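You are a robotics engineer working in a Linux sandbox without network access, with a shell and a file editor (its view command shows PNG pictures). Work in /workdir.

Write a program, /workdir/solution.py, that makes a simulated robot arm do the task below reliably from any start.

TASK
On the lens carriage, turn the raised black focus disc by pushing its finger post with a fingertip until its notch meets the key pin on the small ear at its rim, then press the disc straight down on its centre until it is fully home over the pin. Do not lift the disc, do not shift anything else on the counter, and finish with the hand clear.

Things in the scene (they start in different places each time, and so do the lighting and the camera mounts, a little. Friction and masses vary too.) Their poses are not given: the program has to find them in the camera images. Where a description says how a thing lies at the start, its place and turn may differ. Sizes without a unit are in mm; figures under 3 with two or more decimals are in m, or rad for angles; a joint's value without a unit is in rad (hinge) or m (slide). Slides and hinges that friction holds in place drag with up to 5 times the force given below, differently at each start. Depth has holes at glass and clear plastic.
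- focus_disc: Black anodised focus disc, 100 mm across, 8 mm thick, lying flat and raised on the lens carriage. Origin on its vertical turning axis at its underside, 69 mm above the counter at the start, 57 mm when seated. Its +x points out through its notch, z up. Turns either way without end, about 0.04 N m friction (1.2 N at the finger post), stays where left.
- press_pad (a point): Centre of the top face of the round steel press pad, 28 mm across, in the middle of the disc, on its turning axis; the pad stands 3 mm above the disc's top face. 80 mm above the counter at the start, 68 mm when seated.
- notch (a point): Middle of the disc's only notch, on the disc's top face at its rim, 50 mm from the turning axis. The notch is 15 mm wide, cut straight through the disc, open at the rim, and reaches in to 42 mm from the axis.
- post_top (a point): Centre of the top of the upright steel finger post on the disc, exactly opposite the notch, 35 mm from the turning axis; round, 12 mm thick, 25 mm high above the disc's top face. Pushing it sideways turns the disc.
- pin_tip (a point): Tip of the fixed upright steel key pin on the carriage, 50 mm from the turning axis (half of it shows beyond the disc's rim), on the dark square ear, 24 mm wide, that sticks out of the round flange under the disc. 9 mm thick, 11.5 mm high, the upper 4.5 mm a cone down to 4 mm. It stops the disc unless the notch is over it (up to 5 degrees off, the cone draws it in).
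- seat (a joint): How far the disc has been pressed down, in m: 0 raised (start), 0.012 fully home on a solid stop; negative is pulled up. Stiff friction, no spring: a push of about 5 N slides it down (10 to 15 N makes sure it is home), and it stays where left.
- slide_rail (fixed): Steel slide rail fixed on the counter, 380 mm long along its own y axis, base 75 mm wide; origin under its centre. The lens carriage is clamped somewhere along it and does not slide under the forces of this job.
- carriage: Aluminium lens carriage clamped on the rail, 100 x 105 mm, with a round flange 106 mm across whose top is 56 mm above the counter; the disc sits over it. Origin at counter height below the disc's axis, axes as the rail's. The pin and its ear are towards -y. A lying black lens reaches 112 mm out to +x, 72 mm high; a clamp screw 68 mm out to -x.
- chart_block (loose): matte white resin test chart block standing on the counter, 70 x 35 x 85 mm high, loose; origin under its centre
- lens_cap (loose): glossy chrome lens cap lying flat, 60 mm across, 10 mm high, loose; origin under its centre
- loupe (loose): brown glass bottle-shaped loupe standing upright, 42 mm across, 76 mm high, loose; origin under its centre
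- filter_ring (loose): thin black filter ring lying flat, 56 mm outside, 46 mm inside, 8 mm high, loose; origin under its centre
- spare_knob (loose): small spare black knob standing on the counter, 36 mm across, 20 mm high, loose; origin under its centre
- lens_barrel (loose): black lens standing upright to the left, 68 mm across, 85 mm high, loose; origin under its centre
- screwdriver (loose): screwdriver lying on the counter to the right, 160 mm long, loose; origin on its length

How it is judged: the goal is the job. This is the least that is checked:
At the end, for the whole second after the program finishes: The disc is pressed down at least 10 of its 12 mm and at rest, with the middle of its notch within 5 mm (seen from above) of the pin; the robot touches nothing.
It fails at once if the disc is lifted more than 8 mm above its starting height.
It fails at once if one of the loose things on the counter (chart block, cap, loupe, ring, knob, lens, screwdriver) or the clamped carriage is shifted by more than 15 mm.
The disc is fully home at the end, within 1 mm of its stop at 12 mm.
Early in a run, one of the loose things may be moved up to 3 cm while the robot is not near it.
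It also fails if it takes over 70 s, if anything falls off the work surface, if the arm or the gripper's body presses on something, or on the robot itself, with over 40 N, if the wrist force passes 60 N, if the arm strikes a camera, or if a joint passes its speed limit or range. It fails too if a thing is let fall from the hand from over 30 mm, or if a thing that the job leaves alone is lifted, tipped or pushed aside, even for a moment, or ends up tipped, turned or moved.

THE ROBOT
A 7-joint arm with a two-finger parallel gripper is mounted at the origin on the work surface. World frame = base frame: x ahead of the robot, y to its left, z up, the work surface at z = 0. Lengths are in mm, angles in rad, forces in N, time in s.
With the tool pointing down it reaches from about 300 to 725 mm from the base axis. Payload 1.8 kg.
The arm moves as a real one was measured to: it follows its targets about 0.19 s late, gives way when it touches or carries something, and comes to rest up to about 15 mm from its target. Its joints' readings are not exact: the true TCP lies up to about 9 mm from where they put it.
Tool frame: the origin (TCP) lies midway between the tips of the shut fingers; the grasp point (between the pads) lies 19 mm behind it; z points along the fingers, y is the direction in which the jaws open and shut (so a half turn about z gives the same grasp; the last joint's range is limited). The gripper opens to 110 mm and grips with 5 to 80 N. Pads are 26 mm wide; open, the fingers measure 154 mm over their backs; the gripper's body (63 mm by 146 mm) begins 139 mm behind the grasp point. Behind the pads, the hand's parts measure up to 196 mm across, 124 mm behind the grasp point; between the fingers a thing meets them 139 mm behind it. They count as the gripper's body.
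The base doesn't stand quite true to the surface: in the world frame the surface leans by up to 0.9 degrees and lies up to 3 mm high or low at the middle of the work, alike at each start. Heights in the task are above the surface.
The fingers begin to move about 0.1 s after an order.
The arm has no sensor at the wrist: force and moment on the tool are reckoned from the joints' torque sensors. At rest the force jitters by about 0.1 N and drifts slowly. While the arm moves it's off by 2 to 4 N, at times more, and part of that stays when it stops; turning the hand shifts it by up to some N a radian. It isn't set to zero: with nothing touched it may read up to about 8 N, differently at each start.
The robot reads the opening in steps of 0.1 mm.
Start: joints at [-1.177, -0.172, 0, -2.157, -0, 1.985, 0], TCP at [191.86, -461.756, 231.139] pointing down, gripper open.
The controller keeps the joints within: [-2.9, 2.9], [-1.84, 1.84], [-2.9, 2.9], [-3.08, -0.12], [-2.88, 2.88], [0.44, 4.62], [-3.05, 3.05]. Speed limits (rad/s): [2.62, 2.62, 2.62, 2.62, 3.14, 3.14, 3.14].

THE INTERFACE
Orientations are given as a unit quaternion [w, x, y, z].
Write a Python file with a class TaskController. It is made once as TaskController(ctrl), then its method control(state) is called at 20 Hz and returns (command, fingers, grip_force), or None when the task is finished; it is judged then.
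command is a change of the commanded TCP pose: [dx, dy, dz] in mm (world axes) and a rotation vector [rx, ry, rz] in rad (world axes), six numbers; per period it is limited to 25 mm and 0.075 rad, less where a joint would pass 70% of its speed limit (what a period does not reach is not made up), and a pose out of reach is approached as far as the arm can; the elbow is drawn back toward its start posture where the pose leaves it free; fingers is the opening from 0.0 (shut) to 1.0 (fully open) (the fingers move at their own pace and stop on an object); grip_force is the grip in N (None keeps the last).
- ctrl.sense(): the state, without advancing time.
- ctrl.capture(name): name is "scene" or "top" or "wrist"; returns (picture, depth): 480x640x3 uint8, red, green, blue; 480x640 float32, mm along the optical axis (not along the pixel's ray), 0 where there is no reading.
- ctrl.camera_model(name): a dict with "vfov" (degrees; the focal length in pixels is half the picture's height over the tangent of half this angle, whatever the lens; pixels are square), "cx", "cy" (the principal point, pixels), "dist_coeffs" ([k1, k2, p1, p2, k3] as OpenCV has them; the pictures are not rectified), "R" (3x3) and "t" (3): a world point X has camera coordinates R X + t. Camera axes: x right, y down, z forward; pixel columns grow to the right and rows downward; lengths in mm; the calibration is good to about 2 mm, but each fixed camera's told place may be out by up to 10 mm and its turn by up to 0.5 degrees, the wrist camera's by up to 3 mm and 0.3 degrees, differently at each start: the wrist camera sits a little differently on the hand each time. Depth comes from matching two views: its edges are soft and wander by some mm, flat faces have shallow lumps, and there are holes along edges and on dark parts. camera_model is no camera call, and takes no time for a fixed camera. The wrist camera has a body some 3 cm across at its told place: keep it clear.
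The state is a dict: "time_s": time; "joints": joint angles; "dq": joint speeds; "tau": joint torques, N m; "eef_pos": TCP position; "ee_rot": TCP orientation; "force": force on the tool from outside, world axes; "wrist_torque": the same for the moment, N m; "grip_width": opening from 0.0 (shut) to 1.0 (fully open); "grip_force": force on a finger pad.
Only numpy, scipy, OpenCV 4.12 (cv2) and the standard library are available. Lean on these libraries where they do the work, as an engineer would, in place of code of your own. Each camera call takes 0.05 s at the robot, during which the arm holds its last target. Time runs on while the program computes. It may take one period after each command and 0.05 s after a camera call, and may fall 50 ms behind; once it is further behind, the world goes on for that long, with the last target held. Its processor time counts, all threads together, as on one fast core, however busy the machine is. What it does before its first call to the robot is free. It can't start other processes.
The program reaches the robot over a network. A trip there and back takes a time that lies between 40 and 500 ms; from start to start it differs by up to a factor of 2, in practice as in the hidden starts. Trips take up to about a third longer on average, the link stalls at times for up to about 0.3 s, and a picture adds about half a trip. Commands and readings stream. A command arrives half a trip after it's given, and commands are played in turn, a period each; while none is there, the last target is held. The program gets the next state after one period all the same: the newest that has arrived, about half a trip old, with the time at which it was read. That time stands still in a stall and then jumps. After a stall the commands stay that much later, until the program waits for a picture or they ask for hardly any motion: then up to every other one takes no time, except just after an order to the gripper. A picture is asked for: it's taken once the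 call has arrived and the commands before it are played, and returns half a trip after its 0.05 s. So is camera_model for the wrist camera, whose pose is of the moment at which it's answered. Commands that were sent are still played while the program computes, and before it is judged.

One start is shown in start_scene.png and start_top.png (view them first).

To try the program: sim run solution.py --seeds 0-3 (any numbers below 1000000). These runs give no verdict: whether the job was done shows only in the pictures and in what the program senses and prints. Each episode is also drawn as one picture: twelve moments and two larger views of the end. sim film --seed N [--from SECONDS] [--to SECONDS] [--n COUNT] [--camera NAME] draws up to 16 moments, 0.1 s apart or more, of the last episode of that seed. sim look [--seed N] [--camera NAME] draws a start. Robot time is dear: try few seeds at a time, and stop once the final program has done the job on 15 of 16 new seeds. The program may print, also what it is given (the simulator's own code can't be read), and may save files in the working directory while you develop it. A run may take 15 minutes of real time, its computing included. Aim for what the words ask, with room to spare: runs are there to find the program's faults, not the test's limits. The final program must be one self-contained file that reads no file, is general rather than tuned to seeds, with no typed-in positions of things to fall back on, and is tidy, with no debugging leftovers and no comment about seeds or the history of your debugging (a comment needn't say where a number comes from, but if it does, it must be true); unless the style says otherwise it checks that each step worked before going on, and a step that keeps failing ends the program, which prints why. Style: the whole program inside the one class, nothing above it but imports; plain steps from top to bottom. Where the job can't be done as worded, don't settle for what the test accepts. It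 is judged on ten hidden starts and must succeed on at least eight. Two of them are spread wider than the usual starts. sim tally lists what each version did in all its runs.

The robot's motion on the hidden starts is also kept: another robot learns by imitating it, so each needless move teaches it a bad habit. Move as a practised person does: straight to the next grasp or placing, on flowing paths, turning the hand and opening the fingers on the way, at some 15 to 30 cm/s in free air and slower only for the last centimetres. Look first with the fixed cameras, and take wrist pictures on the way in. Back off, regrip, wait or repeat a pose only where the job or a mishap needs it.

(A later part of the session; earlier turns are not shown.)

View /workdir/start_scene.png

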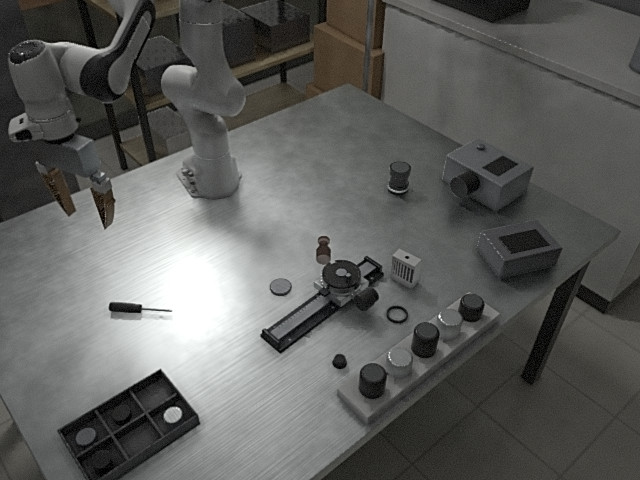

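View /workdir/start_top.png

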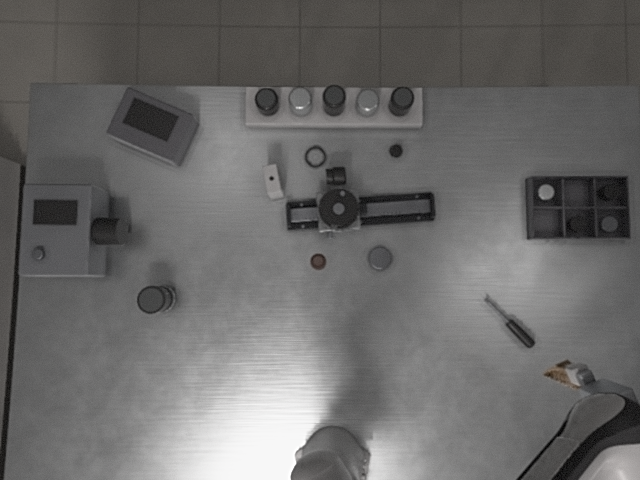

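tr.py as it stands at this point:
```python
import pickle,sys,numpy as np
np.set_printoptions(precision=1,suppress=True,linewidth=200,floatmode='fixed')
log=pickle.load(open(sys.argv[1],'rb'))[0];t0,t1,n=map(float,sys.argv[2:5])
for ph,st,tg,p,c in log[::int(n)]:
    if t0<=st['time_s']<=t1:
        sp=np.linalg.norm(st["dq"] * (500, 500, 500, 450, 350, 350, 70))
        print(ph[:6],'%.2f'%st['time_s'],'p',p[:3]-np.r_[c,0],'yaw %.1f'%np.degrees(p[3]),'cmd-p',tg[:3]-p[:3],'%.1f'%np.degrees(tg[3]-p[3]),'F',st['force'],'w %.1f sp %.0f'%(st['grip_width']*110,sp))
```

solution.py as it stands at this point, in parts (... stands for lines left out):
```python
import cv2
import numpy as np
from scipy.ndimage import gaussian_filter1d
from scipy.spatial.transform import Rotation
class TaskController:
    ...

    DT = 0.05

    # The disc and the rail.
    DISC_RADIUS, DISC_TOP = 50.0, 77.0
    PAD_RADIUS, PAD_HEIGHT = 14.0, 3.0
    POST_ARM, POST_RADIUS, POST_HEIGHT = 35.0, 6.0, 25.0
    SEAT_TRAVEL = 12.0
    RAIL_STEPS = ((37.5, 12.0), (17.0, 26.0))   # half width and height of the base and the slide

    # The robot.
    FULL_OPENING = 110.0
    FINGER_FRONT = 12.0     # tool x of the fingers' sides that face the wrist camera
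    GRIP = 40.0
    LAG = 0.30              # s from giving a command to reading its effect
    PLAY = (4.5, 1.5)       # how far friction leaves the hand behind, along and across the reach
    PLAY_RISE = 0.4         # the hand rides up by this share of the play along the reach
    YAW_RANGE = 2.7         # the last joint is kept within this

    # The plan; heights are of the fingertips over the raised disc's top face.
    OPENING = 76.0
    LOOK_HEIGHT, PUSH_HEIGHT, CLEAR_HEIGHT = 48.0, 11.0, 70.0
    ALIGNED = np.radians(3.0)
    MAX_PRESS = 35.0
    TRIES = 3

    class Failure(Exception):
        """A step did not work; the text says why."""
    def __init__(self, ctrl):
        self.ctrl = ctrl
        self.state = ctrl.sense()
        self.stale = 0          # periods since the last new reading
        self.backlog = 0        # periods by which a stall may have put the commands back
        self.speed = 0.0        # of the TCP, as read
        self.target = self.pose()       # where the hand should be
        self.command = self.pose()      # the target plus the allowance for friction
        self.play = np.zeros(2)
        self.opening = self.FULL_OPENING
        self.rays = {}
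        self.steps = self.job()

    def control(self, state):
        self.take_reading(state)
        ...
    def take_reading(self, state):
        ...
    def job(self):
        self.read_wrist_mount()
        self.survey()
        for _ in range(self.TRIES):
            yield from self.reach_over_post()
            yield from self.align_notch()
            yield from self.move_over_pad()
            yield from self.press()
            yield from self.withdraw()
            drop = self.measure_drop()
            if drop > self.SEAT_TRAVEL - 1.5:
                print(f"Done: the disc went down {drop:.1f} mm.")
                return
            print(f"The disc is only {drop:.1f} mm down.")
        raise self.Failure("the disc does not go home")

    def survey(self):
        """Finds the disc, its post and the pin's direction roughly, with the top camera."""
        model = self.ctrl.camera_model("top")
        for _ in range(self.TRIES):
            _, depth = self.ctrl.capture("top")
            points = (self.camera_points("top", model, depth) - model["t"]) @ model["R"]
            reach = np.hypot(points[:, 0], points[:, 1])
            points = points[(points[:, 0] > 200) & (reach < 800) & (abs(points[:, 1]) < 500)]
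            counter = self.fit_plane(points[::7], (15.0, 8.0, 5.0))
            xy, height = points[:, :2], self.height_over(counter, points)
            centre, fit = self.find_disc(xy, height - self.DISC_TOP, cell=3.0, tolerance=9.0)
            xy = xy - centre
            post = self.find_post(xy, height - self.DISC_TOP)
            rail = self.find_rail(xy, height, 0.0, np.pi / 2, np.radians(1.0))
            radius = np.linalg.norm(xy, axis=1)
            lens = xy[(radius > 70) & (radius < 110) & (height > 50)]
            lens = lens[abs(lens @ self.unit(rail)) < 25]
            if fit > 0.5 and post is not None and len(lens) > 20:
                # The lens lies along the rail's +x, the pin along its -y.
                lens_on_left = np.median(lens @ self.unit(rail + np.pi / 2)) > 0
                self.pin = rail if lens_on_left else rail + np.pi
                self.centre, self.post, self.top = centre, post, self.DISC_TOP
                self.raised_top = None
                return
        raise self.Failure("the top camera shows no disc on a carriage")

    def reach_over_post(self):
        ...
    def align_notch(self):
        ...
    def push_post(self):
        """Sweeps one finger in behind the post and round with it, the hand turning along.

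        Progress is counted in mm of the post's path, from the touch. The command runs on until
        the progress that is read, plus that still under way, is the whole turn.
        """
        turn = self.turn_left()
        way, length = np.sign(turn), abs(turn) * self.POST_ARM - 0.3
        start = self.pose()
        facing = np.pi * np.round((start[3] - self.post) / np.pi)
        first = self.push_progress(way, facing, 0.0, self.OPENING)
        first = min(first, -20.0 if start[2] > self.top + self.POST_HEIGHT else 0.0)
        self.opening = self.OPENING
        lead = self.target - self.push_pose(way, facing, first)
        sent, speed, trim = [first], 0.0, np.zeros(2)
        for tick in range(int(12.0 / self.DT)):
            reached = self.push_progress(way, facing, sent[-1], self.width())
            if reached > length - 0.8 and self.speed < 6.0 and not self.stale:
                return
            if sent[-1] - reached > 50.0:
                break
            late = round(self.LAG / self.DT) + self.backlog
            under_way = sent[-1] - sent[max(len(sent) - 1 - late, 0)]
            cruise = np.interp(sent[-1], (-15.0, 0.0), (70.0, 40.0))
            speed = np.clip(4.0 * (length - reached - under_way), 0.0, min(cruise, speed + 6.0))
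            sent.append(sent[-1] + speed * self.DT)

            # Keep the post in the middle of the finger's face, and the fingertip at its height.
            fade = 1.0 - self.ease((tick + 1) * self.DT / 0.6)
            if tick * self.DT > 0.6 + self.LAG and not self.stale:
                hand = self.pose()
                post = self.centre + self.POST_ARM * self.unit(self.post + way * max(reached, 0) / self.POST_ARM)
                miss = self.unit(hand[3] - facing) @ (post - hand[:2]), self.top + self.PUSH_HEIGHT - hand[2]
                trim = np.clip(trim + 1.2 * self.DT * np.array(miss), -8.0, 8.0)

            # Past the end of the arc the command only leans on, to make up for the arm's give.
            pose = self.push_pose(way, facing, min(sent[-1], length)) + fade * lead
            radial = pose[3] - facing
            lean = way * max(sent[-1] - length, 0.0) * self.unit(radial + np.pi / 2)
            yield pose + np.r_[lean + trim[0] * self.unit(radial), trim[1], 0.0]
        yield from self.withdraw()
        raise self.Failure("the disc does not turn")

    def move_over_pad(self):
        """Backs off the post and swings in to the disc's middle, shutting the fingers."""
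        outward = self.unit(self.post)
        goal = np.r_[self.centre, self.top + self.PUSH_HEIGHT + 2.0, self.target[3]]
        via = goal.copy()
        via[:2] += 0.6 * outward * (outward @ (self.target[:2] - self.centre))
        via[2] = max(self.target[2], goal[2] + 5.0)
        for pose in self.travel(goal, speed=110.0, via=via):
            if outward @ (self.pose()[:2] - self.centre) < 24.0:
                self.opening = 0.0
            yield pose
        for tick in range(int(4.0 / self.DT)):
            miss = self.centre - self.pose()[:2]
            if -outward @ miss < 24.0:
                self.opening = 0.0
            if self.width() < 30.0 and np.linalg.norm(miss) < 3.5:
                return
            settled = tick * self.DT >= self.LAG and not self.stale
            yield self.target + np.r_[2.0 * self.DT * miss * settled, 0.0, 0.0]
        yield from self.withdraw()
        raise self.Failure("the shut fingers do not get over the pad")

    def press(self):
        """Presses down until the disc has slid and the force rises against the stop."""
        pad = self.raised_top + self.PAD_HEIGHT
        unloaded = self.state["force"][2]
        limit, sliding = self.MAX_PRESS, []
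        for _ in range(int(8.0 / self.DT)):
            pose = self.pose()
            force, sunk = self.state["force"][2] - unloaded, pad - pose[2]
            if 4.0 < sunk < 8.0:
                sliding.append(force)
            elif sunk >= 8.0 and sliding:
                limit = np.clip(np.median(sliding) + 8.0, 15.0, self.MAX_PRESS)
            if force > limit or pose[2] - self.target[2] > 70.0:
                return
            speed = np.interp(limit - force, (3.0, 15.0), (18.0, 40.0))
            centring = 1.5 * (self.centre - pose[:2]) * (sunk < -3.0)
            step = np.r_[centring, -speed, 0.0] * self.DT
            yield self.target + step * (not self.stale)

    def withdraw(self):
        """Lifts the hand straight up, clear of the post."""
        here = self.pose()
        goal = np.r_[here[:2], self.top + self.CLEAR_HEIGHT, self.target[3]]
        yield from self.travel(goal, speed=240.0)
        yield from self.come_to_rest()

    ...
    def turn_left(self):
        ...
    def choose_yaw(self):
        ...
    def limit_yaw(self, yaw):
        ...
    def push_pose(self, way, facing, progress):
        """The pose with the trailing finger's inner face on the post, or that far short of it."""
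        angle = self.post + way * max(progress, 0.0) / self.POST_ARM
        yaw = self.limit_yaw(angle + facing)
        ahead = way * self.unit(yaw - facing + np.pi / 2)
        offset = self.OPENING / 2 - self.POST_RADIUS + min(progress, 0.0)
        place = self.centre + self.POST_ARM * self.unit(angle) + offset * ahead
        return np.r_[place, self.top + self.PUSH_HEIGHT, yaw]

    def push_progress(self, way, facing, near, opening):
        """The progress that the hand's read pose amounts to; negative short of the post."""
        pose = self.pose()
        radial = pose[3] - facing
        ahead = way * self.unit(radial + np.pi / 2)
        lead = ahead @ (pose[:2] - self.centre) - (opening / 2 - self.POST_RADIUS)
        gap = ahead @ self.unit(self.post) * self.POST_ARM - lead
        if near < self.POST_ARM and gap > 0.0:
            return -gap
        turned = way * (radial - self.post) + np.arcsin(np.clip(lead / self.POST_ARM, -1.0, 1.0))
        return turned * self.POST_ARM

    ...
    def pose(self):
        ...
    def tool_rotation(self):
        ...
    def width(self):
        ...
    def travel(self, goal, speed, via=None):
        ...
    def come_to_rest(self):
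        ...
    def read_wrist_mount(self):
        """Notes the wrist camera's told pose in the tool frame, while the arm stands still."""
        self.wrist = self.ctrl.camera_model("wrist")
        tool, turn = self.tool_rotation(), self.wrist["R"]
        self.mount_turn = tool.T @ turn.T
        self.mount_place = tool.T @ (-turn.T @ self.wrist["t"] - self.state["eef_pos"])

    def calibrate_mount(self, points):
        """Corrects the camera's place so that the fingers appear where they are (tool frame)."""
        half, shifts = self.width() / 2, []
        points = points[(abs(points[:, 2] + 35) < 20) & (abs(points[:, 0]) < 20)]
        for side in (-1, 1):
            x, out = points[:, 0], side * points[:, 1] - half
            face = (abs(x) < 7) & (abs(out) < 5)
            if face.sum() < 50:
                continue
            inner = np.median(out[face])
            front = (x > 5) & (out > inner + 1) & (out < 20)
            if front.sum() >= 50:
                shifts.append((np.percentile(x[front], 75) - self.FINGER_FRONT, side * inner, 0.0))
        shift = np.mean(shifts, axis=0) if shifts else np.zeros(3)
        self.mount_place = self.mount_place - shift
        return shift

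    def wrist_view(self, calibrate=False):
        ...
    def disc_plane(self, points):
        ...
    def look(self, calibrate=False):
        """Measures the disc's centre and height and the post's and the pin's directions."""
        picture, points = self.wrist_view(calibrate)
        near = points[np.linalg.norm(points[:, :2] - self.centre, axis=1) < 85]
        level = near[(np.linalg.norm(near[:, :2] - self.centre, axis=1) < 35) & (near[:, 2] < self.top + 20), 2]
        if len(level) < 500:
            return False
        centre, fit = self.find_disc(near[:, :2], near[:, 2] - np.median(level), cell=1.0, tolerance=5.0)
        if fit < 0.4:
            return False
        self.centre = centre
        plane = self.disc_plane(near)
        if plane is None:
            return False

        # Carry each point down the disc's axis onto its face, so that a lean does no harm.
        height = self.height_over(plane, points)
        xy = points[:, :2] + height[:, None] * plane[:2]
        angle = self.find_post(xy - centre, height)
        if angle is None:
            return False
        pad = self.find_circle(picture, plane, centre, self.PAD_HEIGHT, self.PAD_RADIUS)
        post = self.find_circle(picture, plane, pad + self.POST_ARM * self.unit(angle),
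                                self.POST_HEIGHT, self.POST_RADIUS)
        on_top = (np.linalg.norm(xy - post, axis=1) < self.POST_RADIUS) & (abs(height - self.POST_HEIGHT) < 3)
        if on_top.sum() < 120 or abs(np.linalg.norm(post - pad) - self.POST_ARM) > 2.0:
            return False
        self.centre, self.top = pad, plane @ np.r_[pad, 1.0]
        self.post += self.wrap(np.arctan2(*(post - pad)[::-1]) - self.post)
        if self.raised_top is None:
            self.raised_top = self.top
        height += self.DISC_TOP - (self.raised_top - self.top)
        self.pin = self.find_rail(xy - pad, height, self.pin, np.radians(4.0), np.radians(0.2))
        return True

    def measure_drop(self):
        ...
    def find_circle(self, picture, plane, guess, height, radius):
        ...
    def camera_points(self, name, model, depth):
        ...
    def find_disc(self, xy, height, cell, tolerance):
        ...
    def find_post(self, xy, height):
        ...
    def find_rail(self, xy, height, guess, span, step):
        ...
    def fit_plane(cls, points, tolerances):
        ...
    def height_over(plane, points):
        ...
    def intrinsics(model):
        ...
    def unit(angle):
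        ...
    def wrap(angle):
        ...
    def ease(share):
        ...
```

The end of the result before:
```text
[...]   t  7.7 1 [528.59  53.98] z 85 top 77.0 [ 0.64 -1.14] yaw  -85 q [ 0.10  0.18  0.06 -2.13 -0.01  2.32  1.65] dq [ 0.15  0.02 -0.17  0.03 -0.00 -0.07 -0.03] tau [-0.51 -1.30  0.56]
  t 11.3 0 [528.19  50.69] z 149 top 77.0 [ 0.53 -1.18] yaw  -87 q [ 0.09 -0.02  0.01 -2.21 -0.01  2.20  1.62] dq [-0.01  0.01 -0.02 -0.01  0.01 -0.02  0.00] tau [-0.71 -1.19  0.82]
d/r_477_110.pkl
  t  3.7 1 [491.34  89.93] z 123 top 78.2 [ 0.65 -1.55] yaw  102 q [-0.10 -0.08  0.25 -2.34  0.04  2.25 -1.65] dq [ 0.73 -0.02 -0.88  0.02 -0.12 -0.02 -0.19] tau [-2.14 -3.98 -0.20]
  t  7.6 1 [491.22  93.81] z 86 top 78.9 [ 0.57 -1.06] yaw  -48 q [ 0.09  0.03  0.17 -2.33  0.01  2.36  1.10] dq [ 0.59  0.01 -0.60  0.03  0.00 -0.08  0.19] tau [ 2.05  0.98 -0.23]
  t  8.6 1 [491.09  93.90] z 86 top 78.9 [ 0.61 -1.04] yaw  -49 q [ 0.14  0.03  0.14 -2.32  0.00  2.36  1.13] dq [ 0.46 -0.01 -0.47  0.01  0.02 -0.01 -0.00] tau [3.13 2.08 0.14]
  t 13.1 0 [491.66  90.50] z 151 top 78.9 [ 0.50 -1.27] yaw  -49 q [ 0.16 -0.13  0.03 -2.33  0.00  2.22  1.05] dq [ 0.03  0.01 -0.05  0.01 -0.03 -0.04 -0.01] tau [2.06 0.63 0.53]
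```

```bash
cd /workdir; python3 - <<'E'
s=open('solution.py').read()
def R(a,b):
    global s
    assert s.count(a)==1,a
    s=s.replace(a,b)
def between(a,b,new):
    global s
    i=s.index(a);j=s.index(b,i);s=s[:i]+new+s[j:]
R("FINGER_FRONT = 12.0 ","FINGER_FRONT = 12.4 ")
R("48.0, 11.0, 70.0","45.0, 13.0, 70.0")
R("self.top + self.PUSH_HEIGHT + 2.0","self.top + self.PUSH_HEIGHT")
R("np.linalg.norm(miss) < 3.5","np.linalg.norm(miss) < 6.0")
R("2.0 * self.DT * miss * settled","1.0 * self.DT * miss * settled")
between("        limit, sliding = self.MAX_PRESS, []","    def withdraw",'''        drag = 0.0
        for _ in range(int(8.0 / self.DT)):
            height, force = self.pose()[2], self.state["force"][2] - unloaded
            limit = self.MAX_PRESS
            if pad - height < self.SEAT_TRAVEL - 3.0:
                drag = max(drag, force)
            else:
                limit = np.clip(drag + 7.0, 15.0, self.MAX_PRESS)
            if force > limit or height - self.target[2] > 80.0:
                return
            speed = 0.0 if self.stale else np.interp(limit - force, (3.0, 15.0), (18.0, 40.0))
            yield self.target - (0.0, 0.0, speed * self.DT, 0.0)

''')
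R('''        self.centre, self.top = pad, plane @ np.r_[pad, 1.0]
''','''
        # The readings hold best at the fingertips, so take the disc's axis at their height.
        self.top = plane @ np.r_[pad, 1.0]
        self.centre = pad - plane[:2] * (self.pose()[2] - self.top)
''')
open('solution.py','w').write(s)
w=open('wrap.txt').read()
w=w.replace("    def calibrate_mount","""    def find_disc(s,xy,h,cell,tolerance):
        r=super().find_disc(xy,h,cell,tolerance)
        if cell>2: print('  fit %.2f second %.2f'%(r[1],super().find_disc(xy[np.linalg.norm(xy-r[0],axis=1)>55],h[np.linalg.norm(xy-r[0],axis=1)>55],cell,tolerance)[1]))
        else: s.dbg+='fit %.2f'%r[1]
        return r
    def calibrate_mount""")
open('wrap.txt','w').write(w)
E
rm d/r_*; cat solution.py wrap.txt > dev.py; sim run dev.py --seeds 5-12 | grep -v drawn
```

```text
seed 5: ran (11.94 s, 0.34 s of it while the program computed)
  peaks (forces smoothed over 0.04 s; joint_speed as a share of its limit): {'wrist_N': 18.32, 'joint_speed': 0.4}
  printed:
      fit 0.80 second 0.27
    survey c [519.5 -48.5] top 77.0 post -126.5 pin -88.0 left -141.5
    mount [2.26 1.27 0.  ]
     look True c [524.7 -52.1] top 78.1 post -119.7 pin -87.2 left -147.5
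         fit 0.78 r14 d[-0.2  1.2] tool[29.6 10.2 39.3] r6 d[ 1.  -0.5] tool[-4.4 14.2 16.2] w 109.9 yaw 52 tilt [ 0.25 -1.68]
    reach_over_post  0.00-3.10 pose-c [-25.7 -18.9  42.2] q7 -1.08 backlog 0
    push_post        3.10-6.67 pose-c [30.7 40.5 10.8] q7 1.43 backlog 0
     look True c [525.4 -50.6] top 78.8 post -265.9 pin -87.4 left -1.5
         fit 0.70 r14 d[ 0.2 -0.2] tool[35.3 34.4  6.5] r6 d[-1.  0.] tool[ -0.5  32.9 -14.3] w 76.0 yaw -84 tilt [ 0.41 -1.39]
    move_over_pad    6.88-7.95 pose-c [ 3.4  1.1 11.9] q7 1.39 backlog 0
    press            7.95-9.21 pose-c [-4.   0.6 -9.9] q7 1.39 backlog 0
    withdraw         9.21-10.51 pose-c [-0.7 -1.1 72.5] q7 1.39 backlog 2
    Done: the disc went down 11.8 mm.
seed 6: ran (13.48 s, 0.33 s of it while the program computed)
  peaks (forces smoothed over 0.04 s; joint_speed as a share of its limit): {'wrist_N': 17.7, 'joint_speed': 0.38}
  printed:
      fit 0.82 second 0.28
    survey c [525.5 125.5] top 77.0 post -67.5 pin 256.0 left 143.5
    mount [-0.28  1.41  0.  ]
     look True c [535.4 125. ] top 79.3 post -67.1 pin 255.8 left 142.9
         fit 0.74 r14 d[-0.2  0. ] tool[-27.5  -8.2  37.3] r6 d[0.2 0. ] tool[ 6.8 -8.1 14. ] w 109.9 yaw -67 tilt [ 0.7  -1.39]
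    reach_over_post  0.00-4.08 pose-c [  3.9 -29.7  40.1] q7 1.38 backlog 0
    push_post        4.08-8.04 pose-c [-22.7  42.7  14.7] q7 -0.95 backlog 0
     look True c [535.8 126.2] top 80.9 post 75.3 pin 256.0 left 0.7
         fit 0.53 r14 d[ 0.  -0.2] tool[-34.1  33.3  10.3] r6 d[0.8 0. ] tool[  1.3  32.7 -11.4] w 76.0 yaw 75 tilt [ 0.77 -1.24]
    move_over_pad    8.18-9.19 pose-c [ 3.6 -1.7 13.6] q7 -1.04 backlog 0
    press            9.19-10.64 pose-c [  1.1  -4.5 -12.9] q7 -1.05 backlog 2
    withdraw         10.64-11.94 pose-c [10.7 -7.9 70.7] q7 -1.07 backlog 2
    Done: the disc went down 11.3 mm.
seed 7: ran (11.45 s, 0.33 s of it while the program computed)
  peaks (forces smoothed over 0.04 s; joint_speed as a share of its limit): {'wrist_N': 20.13, 'joint_speed': 0.39}
  printed:
      fit 0.86 second 0.27
    survey c [492.5 -15.5] top 77.0 post 20.5 pin -87.0 left 72.5
    mount [-0.19 -0.23  0.  ]
     look True c [497.5 -17.9] top 80.3 post 18.0 pin -86.2 left 75.8
         fit 0.74 r14 d[ 0.5 -0.2] tool[-32.9   9.9  37.1] r6 d[-0.2  0.2] tool[ 2.   9.8 15.1] w 109.9 yaw 19 tilt [ 0.39 -1.69]
    reach_over_post  0.00-3.58 pose-c [28.2 18.8 40.2] q7 -0.34 backlog 0
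    push_post        3.58-6.23 pose-c [-36.3  32.4  13.3] q7 -1.59 backlog 0
     look True c [497.3 -16.3] top 81.0 post 96.5 pin -86.2 left -2.7
         fit 0.51 r14 d[ 0.5 -0.5] tool[-32.9  35.2   9.5] r6 d[ 0.  -0.2] tool[  2.2  32.5 -11.7] w 76.0 yaw 93 tilt [ 0.67 -1.49]
    move_over_pad    6.40-7.52 pose-c [ 1.8  4.8 12.6] q7 -1.65 backlog 0
    press            7.52-8.78 pose-c [  1.3   2.6 -12.6] q7 -1.65 backlog 0
    withdraw         8.78-9.97 pose-c [14.2  5.8 68.5] q7 -1.65 backlog 0
    Done: the disc went down 12.2 mm.
seed 8: ran (13.87 s, 0.55 s of it while the program computed)
  peaks (forces smoothed over 0.04 s; joint_speed as a share of its limit): {'wrist_N': 19.63, 'joint_speed': 0.4}
  printed:
      fit 0.73 second 0.25
    survey c [429.5 230.5] top 77.0 post -81.5 pin -55.0 left -153.5
    mount [-0.82 -0.36  0.  ]
     look True c [435.8 233.1] top 76.9 post -85.7 pin -55.4 left -149.7
         fit 0.76 r14 d[-0.5  0. ] tool[31.8  7.4 40.3] r6 d[0.5 0.2] tool[-2.2  5.  17.2] w 109.9 yaw 97 tilt [ 0.98 -1.24]
    reach_over_post  0.00-4.18 pose-c [ -2.1 -33.7  43.1] q7 -1.32 backlog 0
    push_post        4.18-7.86 pose-c [ 3.8 50.6 11.8] q7 1.44 backlog 0
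     look True c [435.9 234.8] top 78.0 post -232.2 pin -55.2 left -3.0
         fit 0.70 r14 d[-0.2  0. ] tool[35.6 33.9  6.9] r6 d[-0.2  0. ] tool[ -0.2  32.8 -14. ] w 76.0 yaw -51 tilt [ 0.66 -0.89]
    push_post        7.97-7.97 pose-c [ 3.8 48.8 10.7] q7 1.45 backlog 0
     look True c [435.9 234.8] top 77.9 post -231.9 pin -55.2 left -3.3
         fit 0.69 r14 d[-0.5  0.2] tool[35.6 33.9  6.9] r6 d[-0.5  0. ] tool[ -0.4  33.  -13.9] w 76.0 yaw -51 tilt [ 0.63 -0.9 ]
    push_post        8.18-8.18 pose-c [ 3.9 48.8 10.8] q7 1.45 backlog 0
     look True c [435.8 234.9] top 77.9 post -232.3 pin -55.4 left -3.1
         fit 0.70 r14 d[-0.5  0.2] tool[35.5 34.   6.9] r6 d[-0.8 -0.2] tool[ -0.4  32.8 -13.9] w 76.0 yaw -51 tilt [ 0.69 -0.88]
    push_post        8.37-8.37 pose-c [ 4.  48.8 10.8] q7 1.45 backlog 0
     look True c [435.8 234.6] top 78.0 post -232.3 pin -55.2 left -2.9
         fit 0.70 r14 d[-0.5  0. ] tool[35.7 34.1  6.9] r6 d[-0.8 -0.2] tool[ -0.2  32.9 -14. ] w 76.0 yaw -51 tilt [ 0.65 -0.87]
    move_over_pad    8.55-9.52 pose-c [ 2.3  5.1 11.9] q7 1.40 backlog 0
    press            9.52-10.81 pose-c [ -3.3  -2.7 -11.1] q7 1.39 backlog 0
    withdraw         10.81-12.22 pose-c [ 0.9 -2.8 72.3] q7 1.39 backlog 3
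    Done: the disc went down 11.5 mm.
seed 9: ran (11.17 s, 0.37 s of it while the program computed)
  peaks (forces smoothed over 0.04 s; joint_speed as a share of its limit): {'wrist_N': 20.23, 'joint_speed': 0.42}
  printed:
      fit 0.81 second 0.27
    survey c [522.5 -36.5] top 77.0 post 41.5 pin -78.0 left 60.5
    mount [0.02 1.72 0.  ]
     look True c [518.  -44.6] top 79.8 post 38.4 pin -77.8 left 63.8
         fit 0.74 r14 d[0.2 0.2] tool[44.9 -6.6 36.6] r6 d[-0.2 -0.2] tool[10.  -7.9 15. ] w 109.9 yaw -138 tilt [ 0.31 -1.61]
    reach_over_post  0.00-3.58 pose-c [29.6 33.6 39.6] q7 2.42 backlog 0
    push_post        3.58-5.90 pose-c [-38.9  26.5  13.8] q7 1.34 backlog 0
     look True c [517.7 -43.4] top 80.6 post 101.6 pin -77.6 left 0.8
         fit 0.71 r14 d[-0.8  0.2] tool[ 33.  -33.1  10.2] r6 d[1.8 0.2] tool[ -2.4 -32.4 -11. ] w 76.0 yaw -79 tilt [ 0.37 -1.53]
    move_over_pad    6.06-7.18 pose-c [ 0.1  1.5 12.3] q7 1.30 backlog 0
    press            7.18-8.44 pose-c [  0.6   1.8 -11.8] q7 1.29 backlog 0
    withdraw         8.44-9.63 pose-c [13.2  3.3 68.6] q7 1.29 backlog 0
    Done: the disc went down 12.3 mm.
seed 10: ran (11.94 s, 0.28 s of it while the program computed)
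  peaks (forces smoothed over 0.04 s; joint_speed as a share of its limit): {'wrist_N': 19.49, 'joint_speed': 0.36}
  printed:
      fit 0.86 second 0.28
    survey c [501.5 -57.5] top 77.0 post 148.5 pin 253.0 left -75.5
    mount [-1.82 -1.41  0.  ]
     look True c [507.2 -63.6] top 77.9 post 151.9 pin 253.8 left -78.1
         fit 0.76 r14 d[0.2 0.2] tool[46.1  6.2 39.2] r6 d[ 0.  -0.2] tool[10.6  7.4 18.2] w 109.9 yaw -31 tilt [ 0.3  -1.48]
    reach_over_post  0.00-3.26 pose-c [-35.8  27.6  42.8] q7 0.40 backlog 0
    push_post        3.26-6.31 pose-c [41.  25.5 11.4] q7 1.75 backlog 4
     look True c [507.9 -62.9] top 77.5 post 75.0 pin 253.8 left -1.2
         fit 0.67 r14 d[-0.8 -0.2] tool[33.9 32.9  8.5] r6 d[-0.2  0.2] tool[ -2.   32.9 -12.3] w 76.0 yaw -105 tilt [ 0.57 -1.44]
    move_over_pad    6.66-7.82 pose-c [-0.5  0.3 12.1] q7 1.73 backlog 0
    press            7.82-9.17 pose-c [-4.6 -0.  -8.7] q7 1.73 backlog 0
    withdraw         9.17-10.47 pose-c [-1.8 -2.4 71.8] q7 1.73 backlog 0
    Done: the disc went down 12.6 mm.
seed 11: ran (13.07 s, 0.35 s of it while the program computed)
  peaks (forces smoothed over 0.04 s; joint_speed as a share of its limit): {'wrist_N': 18.79, 'joint_speed': 0.48}
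  printed:
      fit 0.86 second 0.26
    survey c [495.5 -54.5] top 77.0 post 24.5 pin -88.0 left 67.5
    mount [-2.25  1.58  0.  ]
     look True c [511.  -62.8] top 78.6 post 31.5 pin -88.2 left 60.3
         fit 0.77 r14 d[-0.8  0.2] tool[ 24.1 -19.4  38. ] r6 d[ 0.2 -1.2] tool[-10.2 -14.5  16.1] w 109.9 yaw -155 tilt [ 0.39 -1.3 ]
    reach_over_post  0.00-3.17 pose-c [14.4 26.4 41.2] q7 2.64 backlog 0
    push_post        3.17-5.73 pose-c [-35.2  34.2  12.8] q7 1.49 backlog 3
     look True c [510.5 -60.9] top 78.9 post 95.5 pin -88.2 left -3.7
         fit 0.70 r14 d[-1.  0.] tool[ 33.3 -34.7   9.1] r6 d[ 1.2 -0.2] tool[ -1.6 -31.7 -12.1] w 76.0 yaw -89 tilt [ 0.1  -1.39]
    push_post        6.04-7.97 pose-c [30.4 36.7 10.8] q7 1.44 backlog 0
     look True c [511.1 -60.9] top 79.0 post 94.3 pin -88.2 left -2.5
         fit 0.69 r14 d[0.  0.2] tool[34.4 32.9  6.8] r6 d[-0.5  0. ] tool[ -1.3  32.2 -14. ] w 76.0 yaw -85 tilt [ 0.15 -1.36]
    move_over_pad    8.10-9.11 pose-c [ 4.5  1.6 11.6] q7 1.37 backlog 0
    press            9.11-10.41 pose-c [ -3.4   1.3 -10. ] q7 1.37 backlog 0
    withdraw         10.41-11.61 pose-c [ 0.1  1.2 72.4] q7 1.37 backlog 0
    Done: the disc went down 11.9 mm.
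seed 12: ran (11.98 s, 0.32 s of it while the program computed)
  peaks (forces smoothed over 0.04 s; joint_speed as a share of its limit): {'wrist_N': 18.81, 'joint_speed': 0.37}
  printed:
      fit 0.81 second 0.27
    survey c [561.5  53.5] top 77.0 post 174.5 pin 249.0 left -105.5
    mount [0.79 0.15 0.  ]
     look True c [566.5  43.7] top 80.5 post 173.5 pin 248.8 left -104.7
         fit 0.74 r14 d[ 0.8 -0.2] tool[42.5 14.1 36.8] r6 d[0. 0.] tool[ 7.1 12.6 15.5] w 109.9 yaw -5 tilt [ 0.46 -1.36]
    reach_over_post  0.00-3.72 pose-c [-40.4  16.6  40.4] q7 0.20 backlog 0
    push_post        3.72-6.53 pose-c [44.2 20.7 11.8] q7 2.01 backlog 0
     look True c [566.4  44.4] top 80.1 post 67.1 pin 248.6 left 1.5
         fit 0.70 r14 d[-0.5  0.8] tool[33.2 35.5  8.8] r6 d[-0.5 -0.2] tool[ -1.7  33.  -12.7] w 76.0 yaw -108 tilt [ 0.74 -1.29]
    move_over_pad    6.67-7.83 pose-c [-1.1 -2.1 12.4] q7 2.01 backlog 1
    press            7.83-9.28 pose-c [ -5.3  -2.5 -12. ] q7 2.01 backlog 1
    withdraw         9.28-10.53 pose-c [-2.4 -4.1 72.5] q7 2.01 backlog 1
    Done: the disc went down 12.4 mm.
8 run
```

```bash
cd /workdir; cat > an2.py <<'E'
import pickle,glob,numpy as np
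from solution import TaskController as T
np.set_printoptions(precision=1,suppress=True,linewidth=200,floatmode='fixed')
for fn in sorted(glob.glob('d/r_*.pkl')):
    log,pics,circ,wm,tm=pickle.load(open(fn,'rb'))
    class C:
        sense=lambda s:pics[0][3];camera_model=lambda s,n:wm if n=='wrist' else tm
        capture=lambda s,n:pics[0][1:3]
    t=T(C());t.read_wrist_mount();t.survey()
    C.sense=lambda s:pics[1][3];C.capture=lambda s,n:pics[1][1:3];t.look(True)
    turn=t.turn_left();way=np.sign(turn);facing=np.pi*np.round((t.pose()[3]-t.post)/np.pi);L=abs(turn)*35
    out=[]
    for ph,st,tg,p,c in log:
        if ph=='push_post' and pics[2][3]['time_s']-1.3<st['time_s']<pics[2][3]['time_s']:
            t.state=st;out.append(t.push_progress(way,facing,50,t.width())-L)
    t.state=pics[2][3];e=t.push_progress(way,facing,50,t.width())-L
    C.sense=lambda s:pics[2][3];C.capture=lambda s,n:pics[2][1:3];t.look()
    print(fn,'way',way,'ctl %.1f true %.1f'%(e,-way*t.turn_left()*35),np.array(out[::2]))
E
python3 an2.py; python3 tr.py d/r_495_-54.pkl 4.5 8.2 2
```

```text
d/r_429_230.pkl way -1.0 ctl 0.2 true -1.8 [-35.5 -30.4 -26.2 -21.6 -17.8 -14.4 -10.7  -7.2  -4.1  -2.2  -0.8  -0.0]
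d/r_492_-15.pkl way 1.0 ctl 2.4 true 1.7 [-28.5 -26.6 -24.3 -20.7 -16.9 -12.6  -8.4  -4.6  -2.2   0.3   1.6]
d/r_495_-54.pkl way 1.0 ctl 2.5 true 2.1 [-22.9 -19.5 -15.7 -11.9  -8.2  -5.2  -2.5  -0.3   1.0   1.9]
d/r_501_-57.pkl way -1.0 ctl 0.7 true -0.7 [-11.6  -9.1  -8.1  -5.4  -4.5  -3.6  -2.4  -1.1  -0.3]
d/r_519_-48.pkl way -1.0 ctl 1.1 true -0.9 [-28.3 -24.3 -19.5 -16.1 -12.9  -9.4  -6.3  -3.7  -1.6  -0.2   0.6]
d/r_522_-36.pkl way 1.0 ctl 0.1 true -0.6 [-32.5 -30.3 -27.6 -24.4 -19.9 -15.3 -11.1  -7.0  -3.6  -1.6  -0.4]
d/r_525_125.pkl way 1.0 ctl 0.5 true -0.4 [-29.4 -26.8 -23.3 -19.6 -15.0 -10.8  -8.4  -6.3  -4.2  -2.1  -0.4   0.4]
d/r_561_53.pkl way -1.0 ctl 1.7 true 1.0 [-38.8 -35.1 -31.8 -27.7 -23.6 -19.4 -14.3  -9.6  -5.1  -1.6   0.6   1.5]
push_p 4.58 p [ 0.0 46.1 91.5] yaw -129.9 cmd-p [-26.7  -7.3  -0.5] 31.5 F [-0.6  1.6 -1.0] w 76.0 sp 169
push_p 4.68 p [-4.0 44.2 91.5] yaw -123.3 cmd-p [-26.2  -8.1  -0.4] 30.3 F [-0.2  2.0 -1.9] w 76.0 sp 174
push_p 4.79 p [-8.4 42.3 91.4] yaw -116.2 cmd-p [-24.3  -8.5  -0.3] 27.4 F [ 0.3  3.9 -0.8] w 76.0 sp 172
push_p 4.89 p [-12.7  40.7  91.3] yaw -109.6 cmd-p [-22.0  -6.9  -0.2] 21.0 F [ 0.9  3.2 -1.6] w 76.0 sp 172
push_p 4.99 p [-17.0  38.9  91.3] yaw -103.2 cmd-p [-19.0  -5.1  -0.1] 14.5 F [ 0.4  3.5 -1.6] w 76.0 sp 165
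push_p 5.09 p [-21.2  37.2  91.3] yaw -97.4 cmd-p [-15.8  -3.3  -0.1] 8.7 F [-1.2  3.0 -1.7] w 76.0 sp 151
push_p 5.19 p [-24.9  35.6  91.2] yaw -92.8 cmd-p [-12.5  -1.8   0.0] 4.1 F [ 0.3  3.5 -1.6] w 76.0 sp 123
push_p 5.28 p [-27.9  34.6  91.3] yaw -90.7 cmd-p [-9.6 -0.7  0.0] 2.0 F [ 0.7  3.7 -2.2] w 76.0 sp 97
push_p 5.38 p [-30.5  34.0  91.3] yaw -89.6 cmd-p [-7.0  0.0  0.0] 1.0 F [-0.9  3.1 -1.4] w 76.0 sp 82
push_p 5.49 p [-32.8  33.9  91.3] yaw -89.2 cmd-p [-4.7  0.2  0.0] 0.5 F [-0.9  2.4 -1.7] w 76.0 sp 72
push_p 5.58 p [-34.1  34.0  91.4] yaw -89.1 cmd-p [-3.4  0.1 -0.0] 0.4 F [-0.8  2.4 -1.6] w 76.0 sp 67
push_p 5.68 p [-35.0  34.1  91.4] yaw -89.0 cmd-p [-2.6  0.0  0.0] 0.3 F [-0.4  2.4 -1.7] w 76.0 sp 61
push_p 6.17 p [-35.2  32.6  91.4] yaw -89.0 cmd-p [-0.8 -0.2  0.0] 0.6 F [ 0.0  1.3 -1.2] w 76.0 sp 19
push_p 6.27 p [-35.2  32.6  91.4] yaw -89.0 cmd-p [ 1.7 -0.1  0.1] 1.4 F [-0.2  1.3 -1.2] w 76.0 sp 12
push_p 6.37 p [-35.1  32.7  91.4] yaw -89.0 cmd-p [ 5.4 -0.0  0.2] 2.4 F [-0.3  1.0 -1.1] w 76.0 sp 31
push_p 6.47 p [-34.8  32.7  91.5] yaw -88.7 cmd-p [9.9 0.2 0.2] 3.1 F [-1.0  0.7 -1.4] w 76.0 sp 42
push_p 6.56 p [-34.1  32.9  91.5] yaw -88.2 cmd-p [15.4  0.5  0.4] 3.3 F [-2.5  1.4 -1.0] w 76.0 sp 50
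push_p 6.66 p [-31.7  33.9  91.7] yaw -87.4 cmd-p [19.9  0.1  0.2] 2.9 F [-4.2  1.9 -1.6] w 76.0 sp 74
push_p 6.76 p [-27.1  35.4  92.2] yaw -86.6 cmd-p [22.2 -0.7 -0.3] 2.1 F [-4.2  1.1 -2.7] w 76.0 sp 100
push_p 6.86 p [-20.8  37.0  92.7] yaw -86.0 cmd-p [22.8 -1.7 -0.8] 1.5 F [-4.2  2.3 -2.7] w 76.0 sp 125
push_p 6.97 p [-12.7  38.3  93.0] yaw -85.7 cmd-p [21.7 -2.3 -1.1] 1.2 F [-3.7  2.1 -1.5] w 76.0 sp 141
push_p 7.07 p [-4.9 39.2 92.9] yaw -85.5 cmd-p [20.2 -3.1 -1.1] 1.0 F [-3.6  2.2 -1.1] w 76.0 sp 147
push_p 7.17 p [ 3.1 39.8 92.6] yaw -85.3 cmd-p [16.1 -3.9 -0.9] 0.8 F [-4.3  1.2 -0.9] w 76.0 sp 149
push_p 7.27 p [10.9 40.3 92.1] yaw -85.1 cmd-p [10.5 -4.7 -0.5] 0.6 F [-3.1  2.5 -1.4] w 76.0 sp 143
push_p 7.37 p [17.7 40.5 91.5] yaw -85.0 cmd-p [ 5.1 -5.2  0.2] 0.5 F [-2.5  1.0 -1.8] w 76.0 sp 120
push_p 7.47 p [22.7 40.3 90.6] yaw -84.9 cmd-p [ 1.0 -5.3  1.2] 0.4 F [-3.1  0.4 -0.7] w 76.0 sp 90
push_p 7.57 p [25.9 39.6 89.8] yaw -85.0 cmd-p [-1.7 -4.8  2.2] 0.5 F [-3.3  0.6 -1.1] w 76.0 sp 63
push_p 7.67 p [27.9 38.6 89.4] yaw -85.1 cmd-p [-3.5 -4.0  2.9] 0.6 F [-2.8  1.3 -1.4] w 76.0 sp 46
push_p 7.77 p [29.2 37.8 89.3] yaw -85.1 cmd-p [-4.7 -3.2  3.3] 0.6 F [-3.2  0.6 -1.6] w 76.0 sp 36
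push_p 7.87 p [30.0 37.1 89.5] yaw -85.2 cmd-p [-5.5 -2.5  3.4] 0.7 F [-2.5  1.3 -3.0] w 76.0 sp 31
move_o 7.97 p [29.8 36.8 89.7] yaw -85.2 cmd-p [-5.9 -2.2  3.3] 0.7 F [-3.2  1.5 -2.4] w 76.0 sp 29
```

```bash
cd /workdir; python3 - <<'E'
s=open('solution.py').read()
def R(a,b):
    global s
    assert s.count(a)==1,a
    s=s.replace(a,b)
R("    LAG = 0.30              # s from giving a command to reading its effect\n",
  "    DELAY, SETTLE = 0.10, 0.27      # s; readings follow a command after a delay, then settle on it\n    LAG = DELAY + SETTLE\n")
R("    GRIP = 40.0\n","    TOUCH = 5.5             # from a finger's nominal inner face to the axis of a post it pushes\n    GRIP = 40.0\n")
R("abs(turn) * self.POST_ARM - 0.3","abs(turn) * self.POST_ARM")
R("sent, speed, trim = [first], 0.0, np.zeros(2)","sent, followed, speed, trim = [first], first, 0.0, np.zeros(2)")
R("reached > length - 0.8 and","reached > length - min(0.7, length / 4) and")
R('''            late = round(self.LAG / self.DT) + self.backlog
            under_way = sent[-1] - sent[max(len(sent) - 1 - late, 0)]
''','''            late = round(self.DELAY / self.DT) + self.backlog
            followed += (sent[max(tick - late, 0)] - followed) * self.DT / self.SETTLE
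            left = length - reached - (sent[-1] - followed)
''')
R("np.clip(4.0 * (length - reached - under_way), 0.0, min(cruise, speed + 6.0))","np.clip(4.0 * left, -10.0 * (sent[-1] > length), min(cruise, speed + 6.0))")
R("self.OPENING / 2 - self.POST_RADIUS +","self.OPENING / 2 - self.TOUCH +")
R("(opening / 2 - self.POST_RADIUS)","(opening / 2 - self.TOUCH)")
R("if fit < 0.4:","if fit < 0.3:")
open('solution.py','w').write(s)
E
rm d/r_*; cat solution.py wrap.txt > dev.py; sim run dev.py --seeds 7,8,11,13,14,15 | grep -v -e drawn -e 'fit' -e mount -e printed; python3 an2.py
```

```text
seed 7: ran (11.39 s, 0.38 s of it while the program computed)
  peaks (forces smoothed over 0.04 s; joint_speed as a share of its limit): {'wrist_N': 20.12, 'joint_speed': 0.39}
    survey c [492.5 -15.5] top 77.0 post 20.5 pin -87.0 left 72.5
     look True c [497.5 -17.9] top 80.3 post 18.0 pin -86.2 left 75.8
    reach_over_post  0.00-3.58 pose-c [28.2 18.8 40.2] q7 -0.34 backlog 0
    push_post        3.58-6.20 pose-c [-35.2  32.   13.3] q7 -1.60 backlog 0
     look True c [497.4 -16.1] top 80.9 post 93.3 pin -86.2 left 0.5
    move_over_pad    6.35-7.42 pose-c [ 2.   4.6 12.7] q7 -1.66 backlog 0
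    press            7.42-8.67 pose-c [  1.3   2.5 -12.6] q7 -1.66 backlog 0
    withdraw         8.67-9.87 pose-c [14.2  5.7 68.5] q7 -1.66 backlog 0
    Done: the disc went down 12.2 mm.
seed 8: ran (15.61 s, 0.42 s of it while the program computed)
  peaks (forces smoothed over 0.04 s; joint_speed as a share of its limit): {'wrist_N': 22.5, 'joint_speed': 0.4}
    survey c [429.5 230.5] top 77.0 post -81.5 pin -55.0 left -153.5
     look True c [435.8 233.1] top 76.9 post -85.7 pin -55.4 left -149.7
    reach_over_post  0.00-4.18 pose-c [ -2.1 -33.7  43.1] q7 -1.32 backlog 0
    push_post        4.18-9.21 pose-c [ 4.7 49.  11.8] q7 1.46 backlog 0
     look True c [436.  234.6] top 78.0 post -231.9 pin -55.4 left -3.5
    push_post        9.32-9.95 pose-c [ 6.3 48.1 10.6] q7 1.49 backlog 0
     look True c [435.9 235.1] top 77.9 post -235.4 pin -55.2 left 0.2
    move_over_pad    10.09-11.27 pose-c [ 1.6  1.8 11.9] q7 1.45 backlog 4
    press            11.27-12.77 pose-c [ -4.4  -1.4 -11.1] q7 1.45 backlog 4
    withdraw         12.77-14.18 pose-c [-1.5  0.4 71.8] q7 1.45 backlog 4
    Done: the disc went down 11.5 mm.
seed 11: ran (10.92 s, 0.28 s of it while the program computed)
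  peaks (forces smoothed over 0.04 s; joint_speed as a share of its limit): {'wrist_N': 19.56, 'joint_speed': 0.48}
    survey c [495.5 -54.5] top 77.0 post 24.5 pin -88.0 left 67.5
     look True c [511.  -62.8] top 78.6 post 31.5 pin -88.2 left 60.3
    reach_over_post  0.00-3.17 pose-c [14.4 26.4 41.2] q7 2.64 backlog 0
    push_post        3.17-5.72 pose-c [-33.2  33.6  12.9] q7 1.48 backlog 4
     look True c [510.5 -60.9] top 78.9 post 91.5 pin -88.2 left 0.3
    move_over_pad    6.04-7.12 pose-c [ 1.5  2.2 12.5] q7 1.44 backlog 0
    press            7.12-8.28 pose-c [ 0.4  2.  -9.9] q7 1.43 backlog 0
    withdraw         8.28-9.47 pose-c [12.8  2.9 68.3] q7 1.43 backlog 0
    Done: the disc went down 11.9 mm.
seed 13: ran (13.22 s, 0.33 s of it while the program computed)
  peaks (forces smoothed over 0.04 s; joint_speed as a share of its limit): {'wrist_N': 17.93, 'joint_speed': 0.38}
    survey c [630.5  68.5] top 77.0 post 43.5 pin -81.0 left 55.5
     look True c [625.5  57.9] top 79.5 post 42.5 pin -82.2 left 55.3
    reach_over_post  0.00-4.16 pose-c [37.6 34.3 37.6] q7 2.62 backlog 0
    push_post        4.16-6.52 pose-c [-37.1  29.5  13.1] q7 1.66 backlog 0
     look True c [625.4  58.5] top 80.1 post 97.9 pin -82.0 left 0.1
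    move_over_pad    6.67-8.74 pose-c [5.9 0.5 9.8] q7 1.58 backlog 2
    press            8.74-10.24 pose-c [ -3.2   0.6 -11.8] q7 1.58 backlog 2
    withdraw         10.24-11.62 pose-c [ 2.3 -4.4 71.7] q7 1.56 backlog 2
    Done: the disc went down 12.2 mm.
seed 14: ran (12.85 s, 0.28 s of it while the program computed)
  peaks (forces smoothed over 0.04 s; joint_speed as a share of its limit): {'wrist_N': 19.35, 'joint_speed': 0.39}
    survey c [501.5  71.5] top 77.0 post -46.5 pin -61.0 left 165.5
     look True c [509.3  60.6] top 78.2 post -48.2 pin -61.4 left 166.8
    reach_over_post  0.00-3.58 pose-c [ 15.7 -11.7  42. ] q7 0.90 backlog 0
    push_post        3.58-7.53 pose-c [-45.6  15.   14.5] q7 -1.90 backlog 0
     look True c [508.9  63. ] top 79.3 post 119.1 pin -61.2 left -0.3
    move_over_pad    7.72-8.85 pose-c [ 0.4  2.4 12.3] q7 -1.93 backlog 0
    press            8.85-10.10 pose-c [  0.6   2.  -11.2] q7 -1.94 backlog 0
    withdraw         10.10-11.36 pose-c [12.6  7.  68.4] q7 -1.94 backlog 0
    Done: the disc went down 11.5 mm.
seed 15: ran (11.9 s, 0.29 s of it while the program computed)
  peaks (forces smoothed over 0.04 s; joint_speed as a share of its limit): {'wrist_N': 21.34, 'joint_speed': 0.35}
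    survey c [537.5  65.5] top 77.0 post 151.5 pin 251.0 left -80.5
     look True c [542.9  57.2] top 81.3 post 151.3 pin 250.4 left -80.9
    reach_over_post  0.00-3.54 pose-c [-36.9  27.9  38.9] q7 0.64 backlog 0
    push_post        3.54-6.01 pose-c [42.6 24.1 11.4] q7 1.97 backlog 0
     look True c [542.9  58.2] top 80.8 post 71.3 pin 250.4 left -0.9
    move_over_pad    6.12-7.40 pose-c [ 0.1 -3.7 11.8] q7 1.96 backlog 4
    press            7.40-9.00 pose-c [ -4.8  -5.6 -12.9] q7 1.96 backlog 4
    withdraw         9.00-10.45 pose-c [ -1.3 -11.3  72.2] q7 1.94 backlog 4
    Done: the disc went down 12.4 mm.
6 run
d/r_429_230.pkl way -1.0 ctl -0.5 true -2.2 [-1.1 -1.1 -1.1 -1.1 -1.1 -1.1 -1.1 -1.1 -1.0 -0.9 -0.9 -0.7]
d/r_492_-15.pkl way 1.0 ctl 0.5 true -0.3 [-29.8 -27.7 -26.0 -23.0 -19.1 -15.4 -10.7  -6.7  -3.7  -1.3  -0.0]
d/r_495_-54.pkl way 1.0 ctl -0.3 true -0.2 [-23.0 -19.7 -16.2 -12.9  -9.4  -6.8  -4.4  -2.6  -1.3  -0.6]
d/r_501_71.pkl way 1.0 ctl 0.1 true 0.2 [-36.3 -33.9 -30.4 -26.1 -22.2 -17.2 -12.9  -8.3  -4.1  -1.4  -0.0]
d/r_537_65.pkl way -1.0 ctl -0.4 true -0.5 [-40.4 -36.9 -33.4 -29.1 -25.1 -21.3 -16.5 -12.2  -7.8  -3.9  -1.8  -0.6]
d/r_630_68.pkl way 1.0 ctl 0.2 true -0.1 [-31.0 -28.9 -26.5 -23.9 -21.4 -18.3 -14.9 -10.7  -6.9  -3.6  -1.4   0.1]
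```

```bash
cd /workdir; python3 - <<'E'
s=open('solution.py').read()
def R(a,b):
    global s
    assert s.count(a)==1,a
    s=s.replace(a,b)
R("min(0.7, length / 4)","min(1.2, length / 4)")
R("np.linalg.norm(miss) < 6.0","np.linalg.norm(miss) < 7.5")
R('''        drag = 0.0
''','''        self.play = np.array([max(self.play[0], 0.0), 0.0])     # going down, only an outward lead is needed
        drag = 0.0
''')
R('''        here = self.pose()
        goal = np.r_[here[:2], self.top''','''        self.play = np.zeros(2)
        goal = np.r_[self.pose()[:2], self.top''')
R('''        for _ in range(self.TRIES):
            yield from self.reach_over_post()
            yield from self.align_notch()
''','''        drop = 0.0
        for _ in range(self.TRIES):
            if drop < self.PIN_ENTERED:
                yield from self.reach_over_post()
                yield from self.align_notch()
''')
R("    SEAT_TRAVEL = 12.0\n","    SEAT_TRAVEL = 12.0\n    PIN_ENTERED = 6.0       # this far down, the pin's cone is inside the notch\n")
R('''        self.rays = {}
''','''        self.rays = {}
        self.wrist = self.mount_turn = self.mount_place = None      # the wrist camera, on the hand
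        self.centre = self.top = self.raised_top = None     # the disc's axis and the height of its face
        self.post = self.pin = None                         # their directions from the axis
''')
R("                self.raised_top = None\n","")
open('solution.py','w').write(s)
E
cat solution.py wrap.txt > dev.py; cat >> dev.py <<'E'
Dev=TaskController
class TaskController(Dev):
    bad=np.radians(14)
    def turn_left(s): return s.wrap(super().turn_left()+s.bad)
    def measure_drop(s):
        s.bad=0;return super().measure_drop()
E
sim run dev.py --seeds 16,17 | grep -v -e 'fit' -e mount -e printed
```

```text
seed 16: ran (23.87 s, 0.5 s of it while the program computed)
  peaks (forces smoothed over 0.04 s; joint_speed as a share of its limit): {'wrist_N': 38.28, 'joint_speed': 0.26}
    survey c [609.5  26.6] top 77.0 post 141.5 pin -86.0 left -33.5
     look True c [620.9  29.4] top 80.9 post 140.7 pin -85.4 left -32.1
    reach_over_post  0.00-3.83 pose-c [-35.2  21.1  38.1] q7 0.81 backlog 0
    push_post        3.83-6.17 pose-c [20.5 42.3 10.9] q7 1.38 backlog 0
     look True c [620.7  30. ] top 81.1 post 108.9 pin -85.4 left -0.3
    move_over_pad    6.31-7.47 pose-c [ 0.4 -4.1 13.2] q7 1.33 backlog 1
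    press            7.47-9.97 pose-c [-1.1 -4.2 -3.7] q7 1.32 backlog 3
    withdraw         9.97-11.47 pose-c [ 3.9 -9.2 71.4] q7 1.31 backlog 3
    The disc is only 2.5 mm down.
     look True c [620.9  29.1] top 79.2 post 109.2 pin -85.6 left -14.8
    reach_over_post  11.62-12.55 pose-c [-17.6  33.   46.3] q7 1.35 backlog 0
    push_post        12.55-15.28 pose-c [34.7 37.5 12.4] q7 1.59 backlog 0
     look True c [620.9  29.7] top 78.9 post 88.5 pin -85.6 left 5.9
    push_post        15.45-18.73 pose-c [-34.3  32.4  13.1] q7 1.62 backlog 0
     look True c [620.4  30.3] top 79.0 post 93.1 pin -85.6 left 1.3
    move_over_pad    18.85-19.96 pose-c [ 4.2 -1.6 11.4] q7 1.56 backlog 0
    press            19.96-21.21 pose-c [  1.8  -3.9 -10.7] q7 1.56 backlog 0
    withdraw         21.21-22.42 pose-c [11.8 -6.5 69.8] q7 1.55 backlog 0
    Done: the disc went down 12.5 mm.
seed 17: ran (24.22 s, 0.52 s of it while the program computed)
  peaks (forces smoothed over 0.04 s; joint_speed as a share of its limit): {'wrist_N': 38.43, 'joint_speed': 0.4}
    survey c [567.5 -51.5] top 77.0 post -120.5 pin -90.0 left -135.5
     look True c [584.  -67.9] top 81.7 post -120.8 pin -89.0 left -134.2
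    reach_over_post  0.00-3.14 pose-c [-33.6  -8.1  38.4] q7 -1.14 backlog 0
    push_post        3.14-6.69 pose-c [22.8 41.1 10.7] q7 1.26 backlog 2
     look True c [584.3 -66. ] top 82.3 post -253.6 pin -89.0 left -1.4
    move_over_pad    6.94-7.97 pose-c [ 2.9 -1.1 13. ] q7 1.22 backlog 0
    press            7.97-10.22 pose-c [-1.6 -3.9 -4.1] q7 1.21 backlog 1
    withdraw         10.22-11.62 pose-c [ 3.2 -8.3 70.9] q7 1.21 backlog 1
    The disc is only 2.2 mm down.
     look True c [584.1 -66.5] top 80.3 post -253.8 pin -89.0 left -15.2
    reach_over_post  11.75-12.68 pose-c [-14.9  35.1  45.4] q7 1.23 backlog 0
    push_post        12.68-15.30 pose-c [37.  35.2 12.2] q7 1.50 backlog 2
     look True c [584.4 -65.8] top 80.1 post -274.6 pin -89.0 left 5.6
    push_post        15.53-18.69 pose-c [-32.3  34.9  13.2] q7 1.52 backlog 0
     look True c [583.9 -65.7] top 80.1 post -270.7 pin -89.0 left 1.7
    move_over_pad    18.84-20.12 pose-c [ 3.3 -3.9 10.5] q7 1.46 backlog 1
    press            20.12-21.47 pose-c [  0.5  -3.8 -10.8] q7 1.46 backlog 1
    withdraw         21.47-22.76 pose-c [ 8.9 -8.1 69.9] q7 1.45 backlog 1
    Done: the disc went down 12.2 mm.
seed 16 drawn, picture: /workdir/pics/film_30_16.png
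seed 17 drawn, picture: /workdir/pics/film_30_17.png
2 run
```

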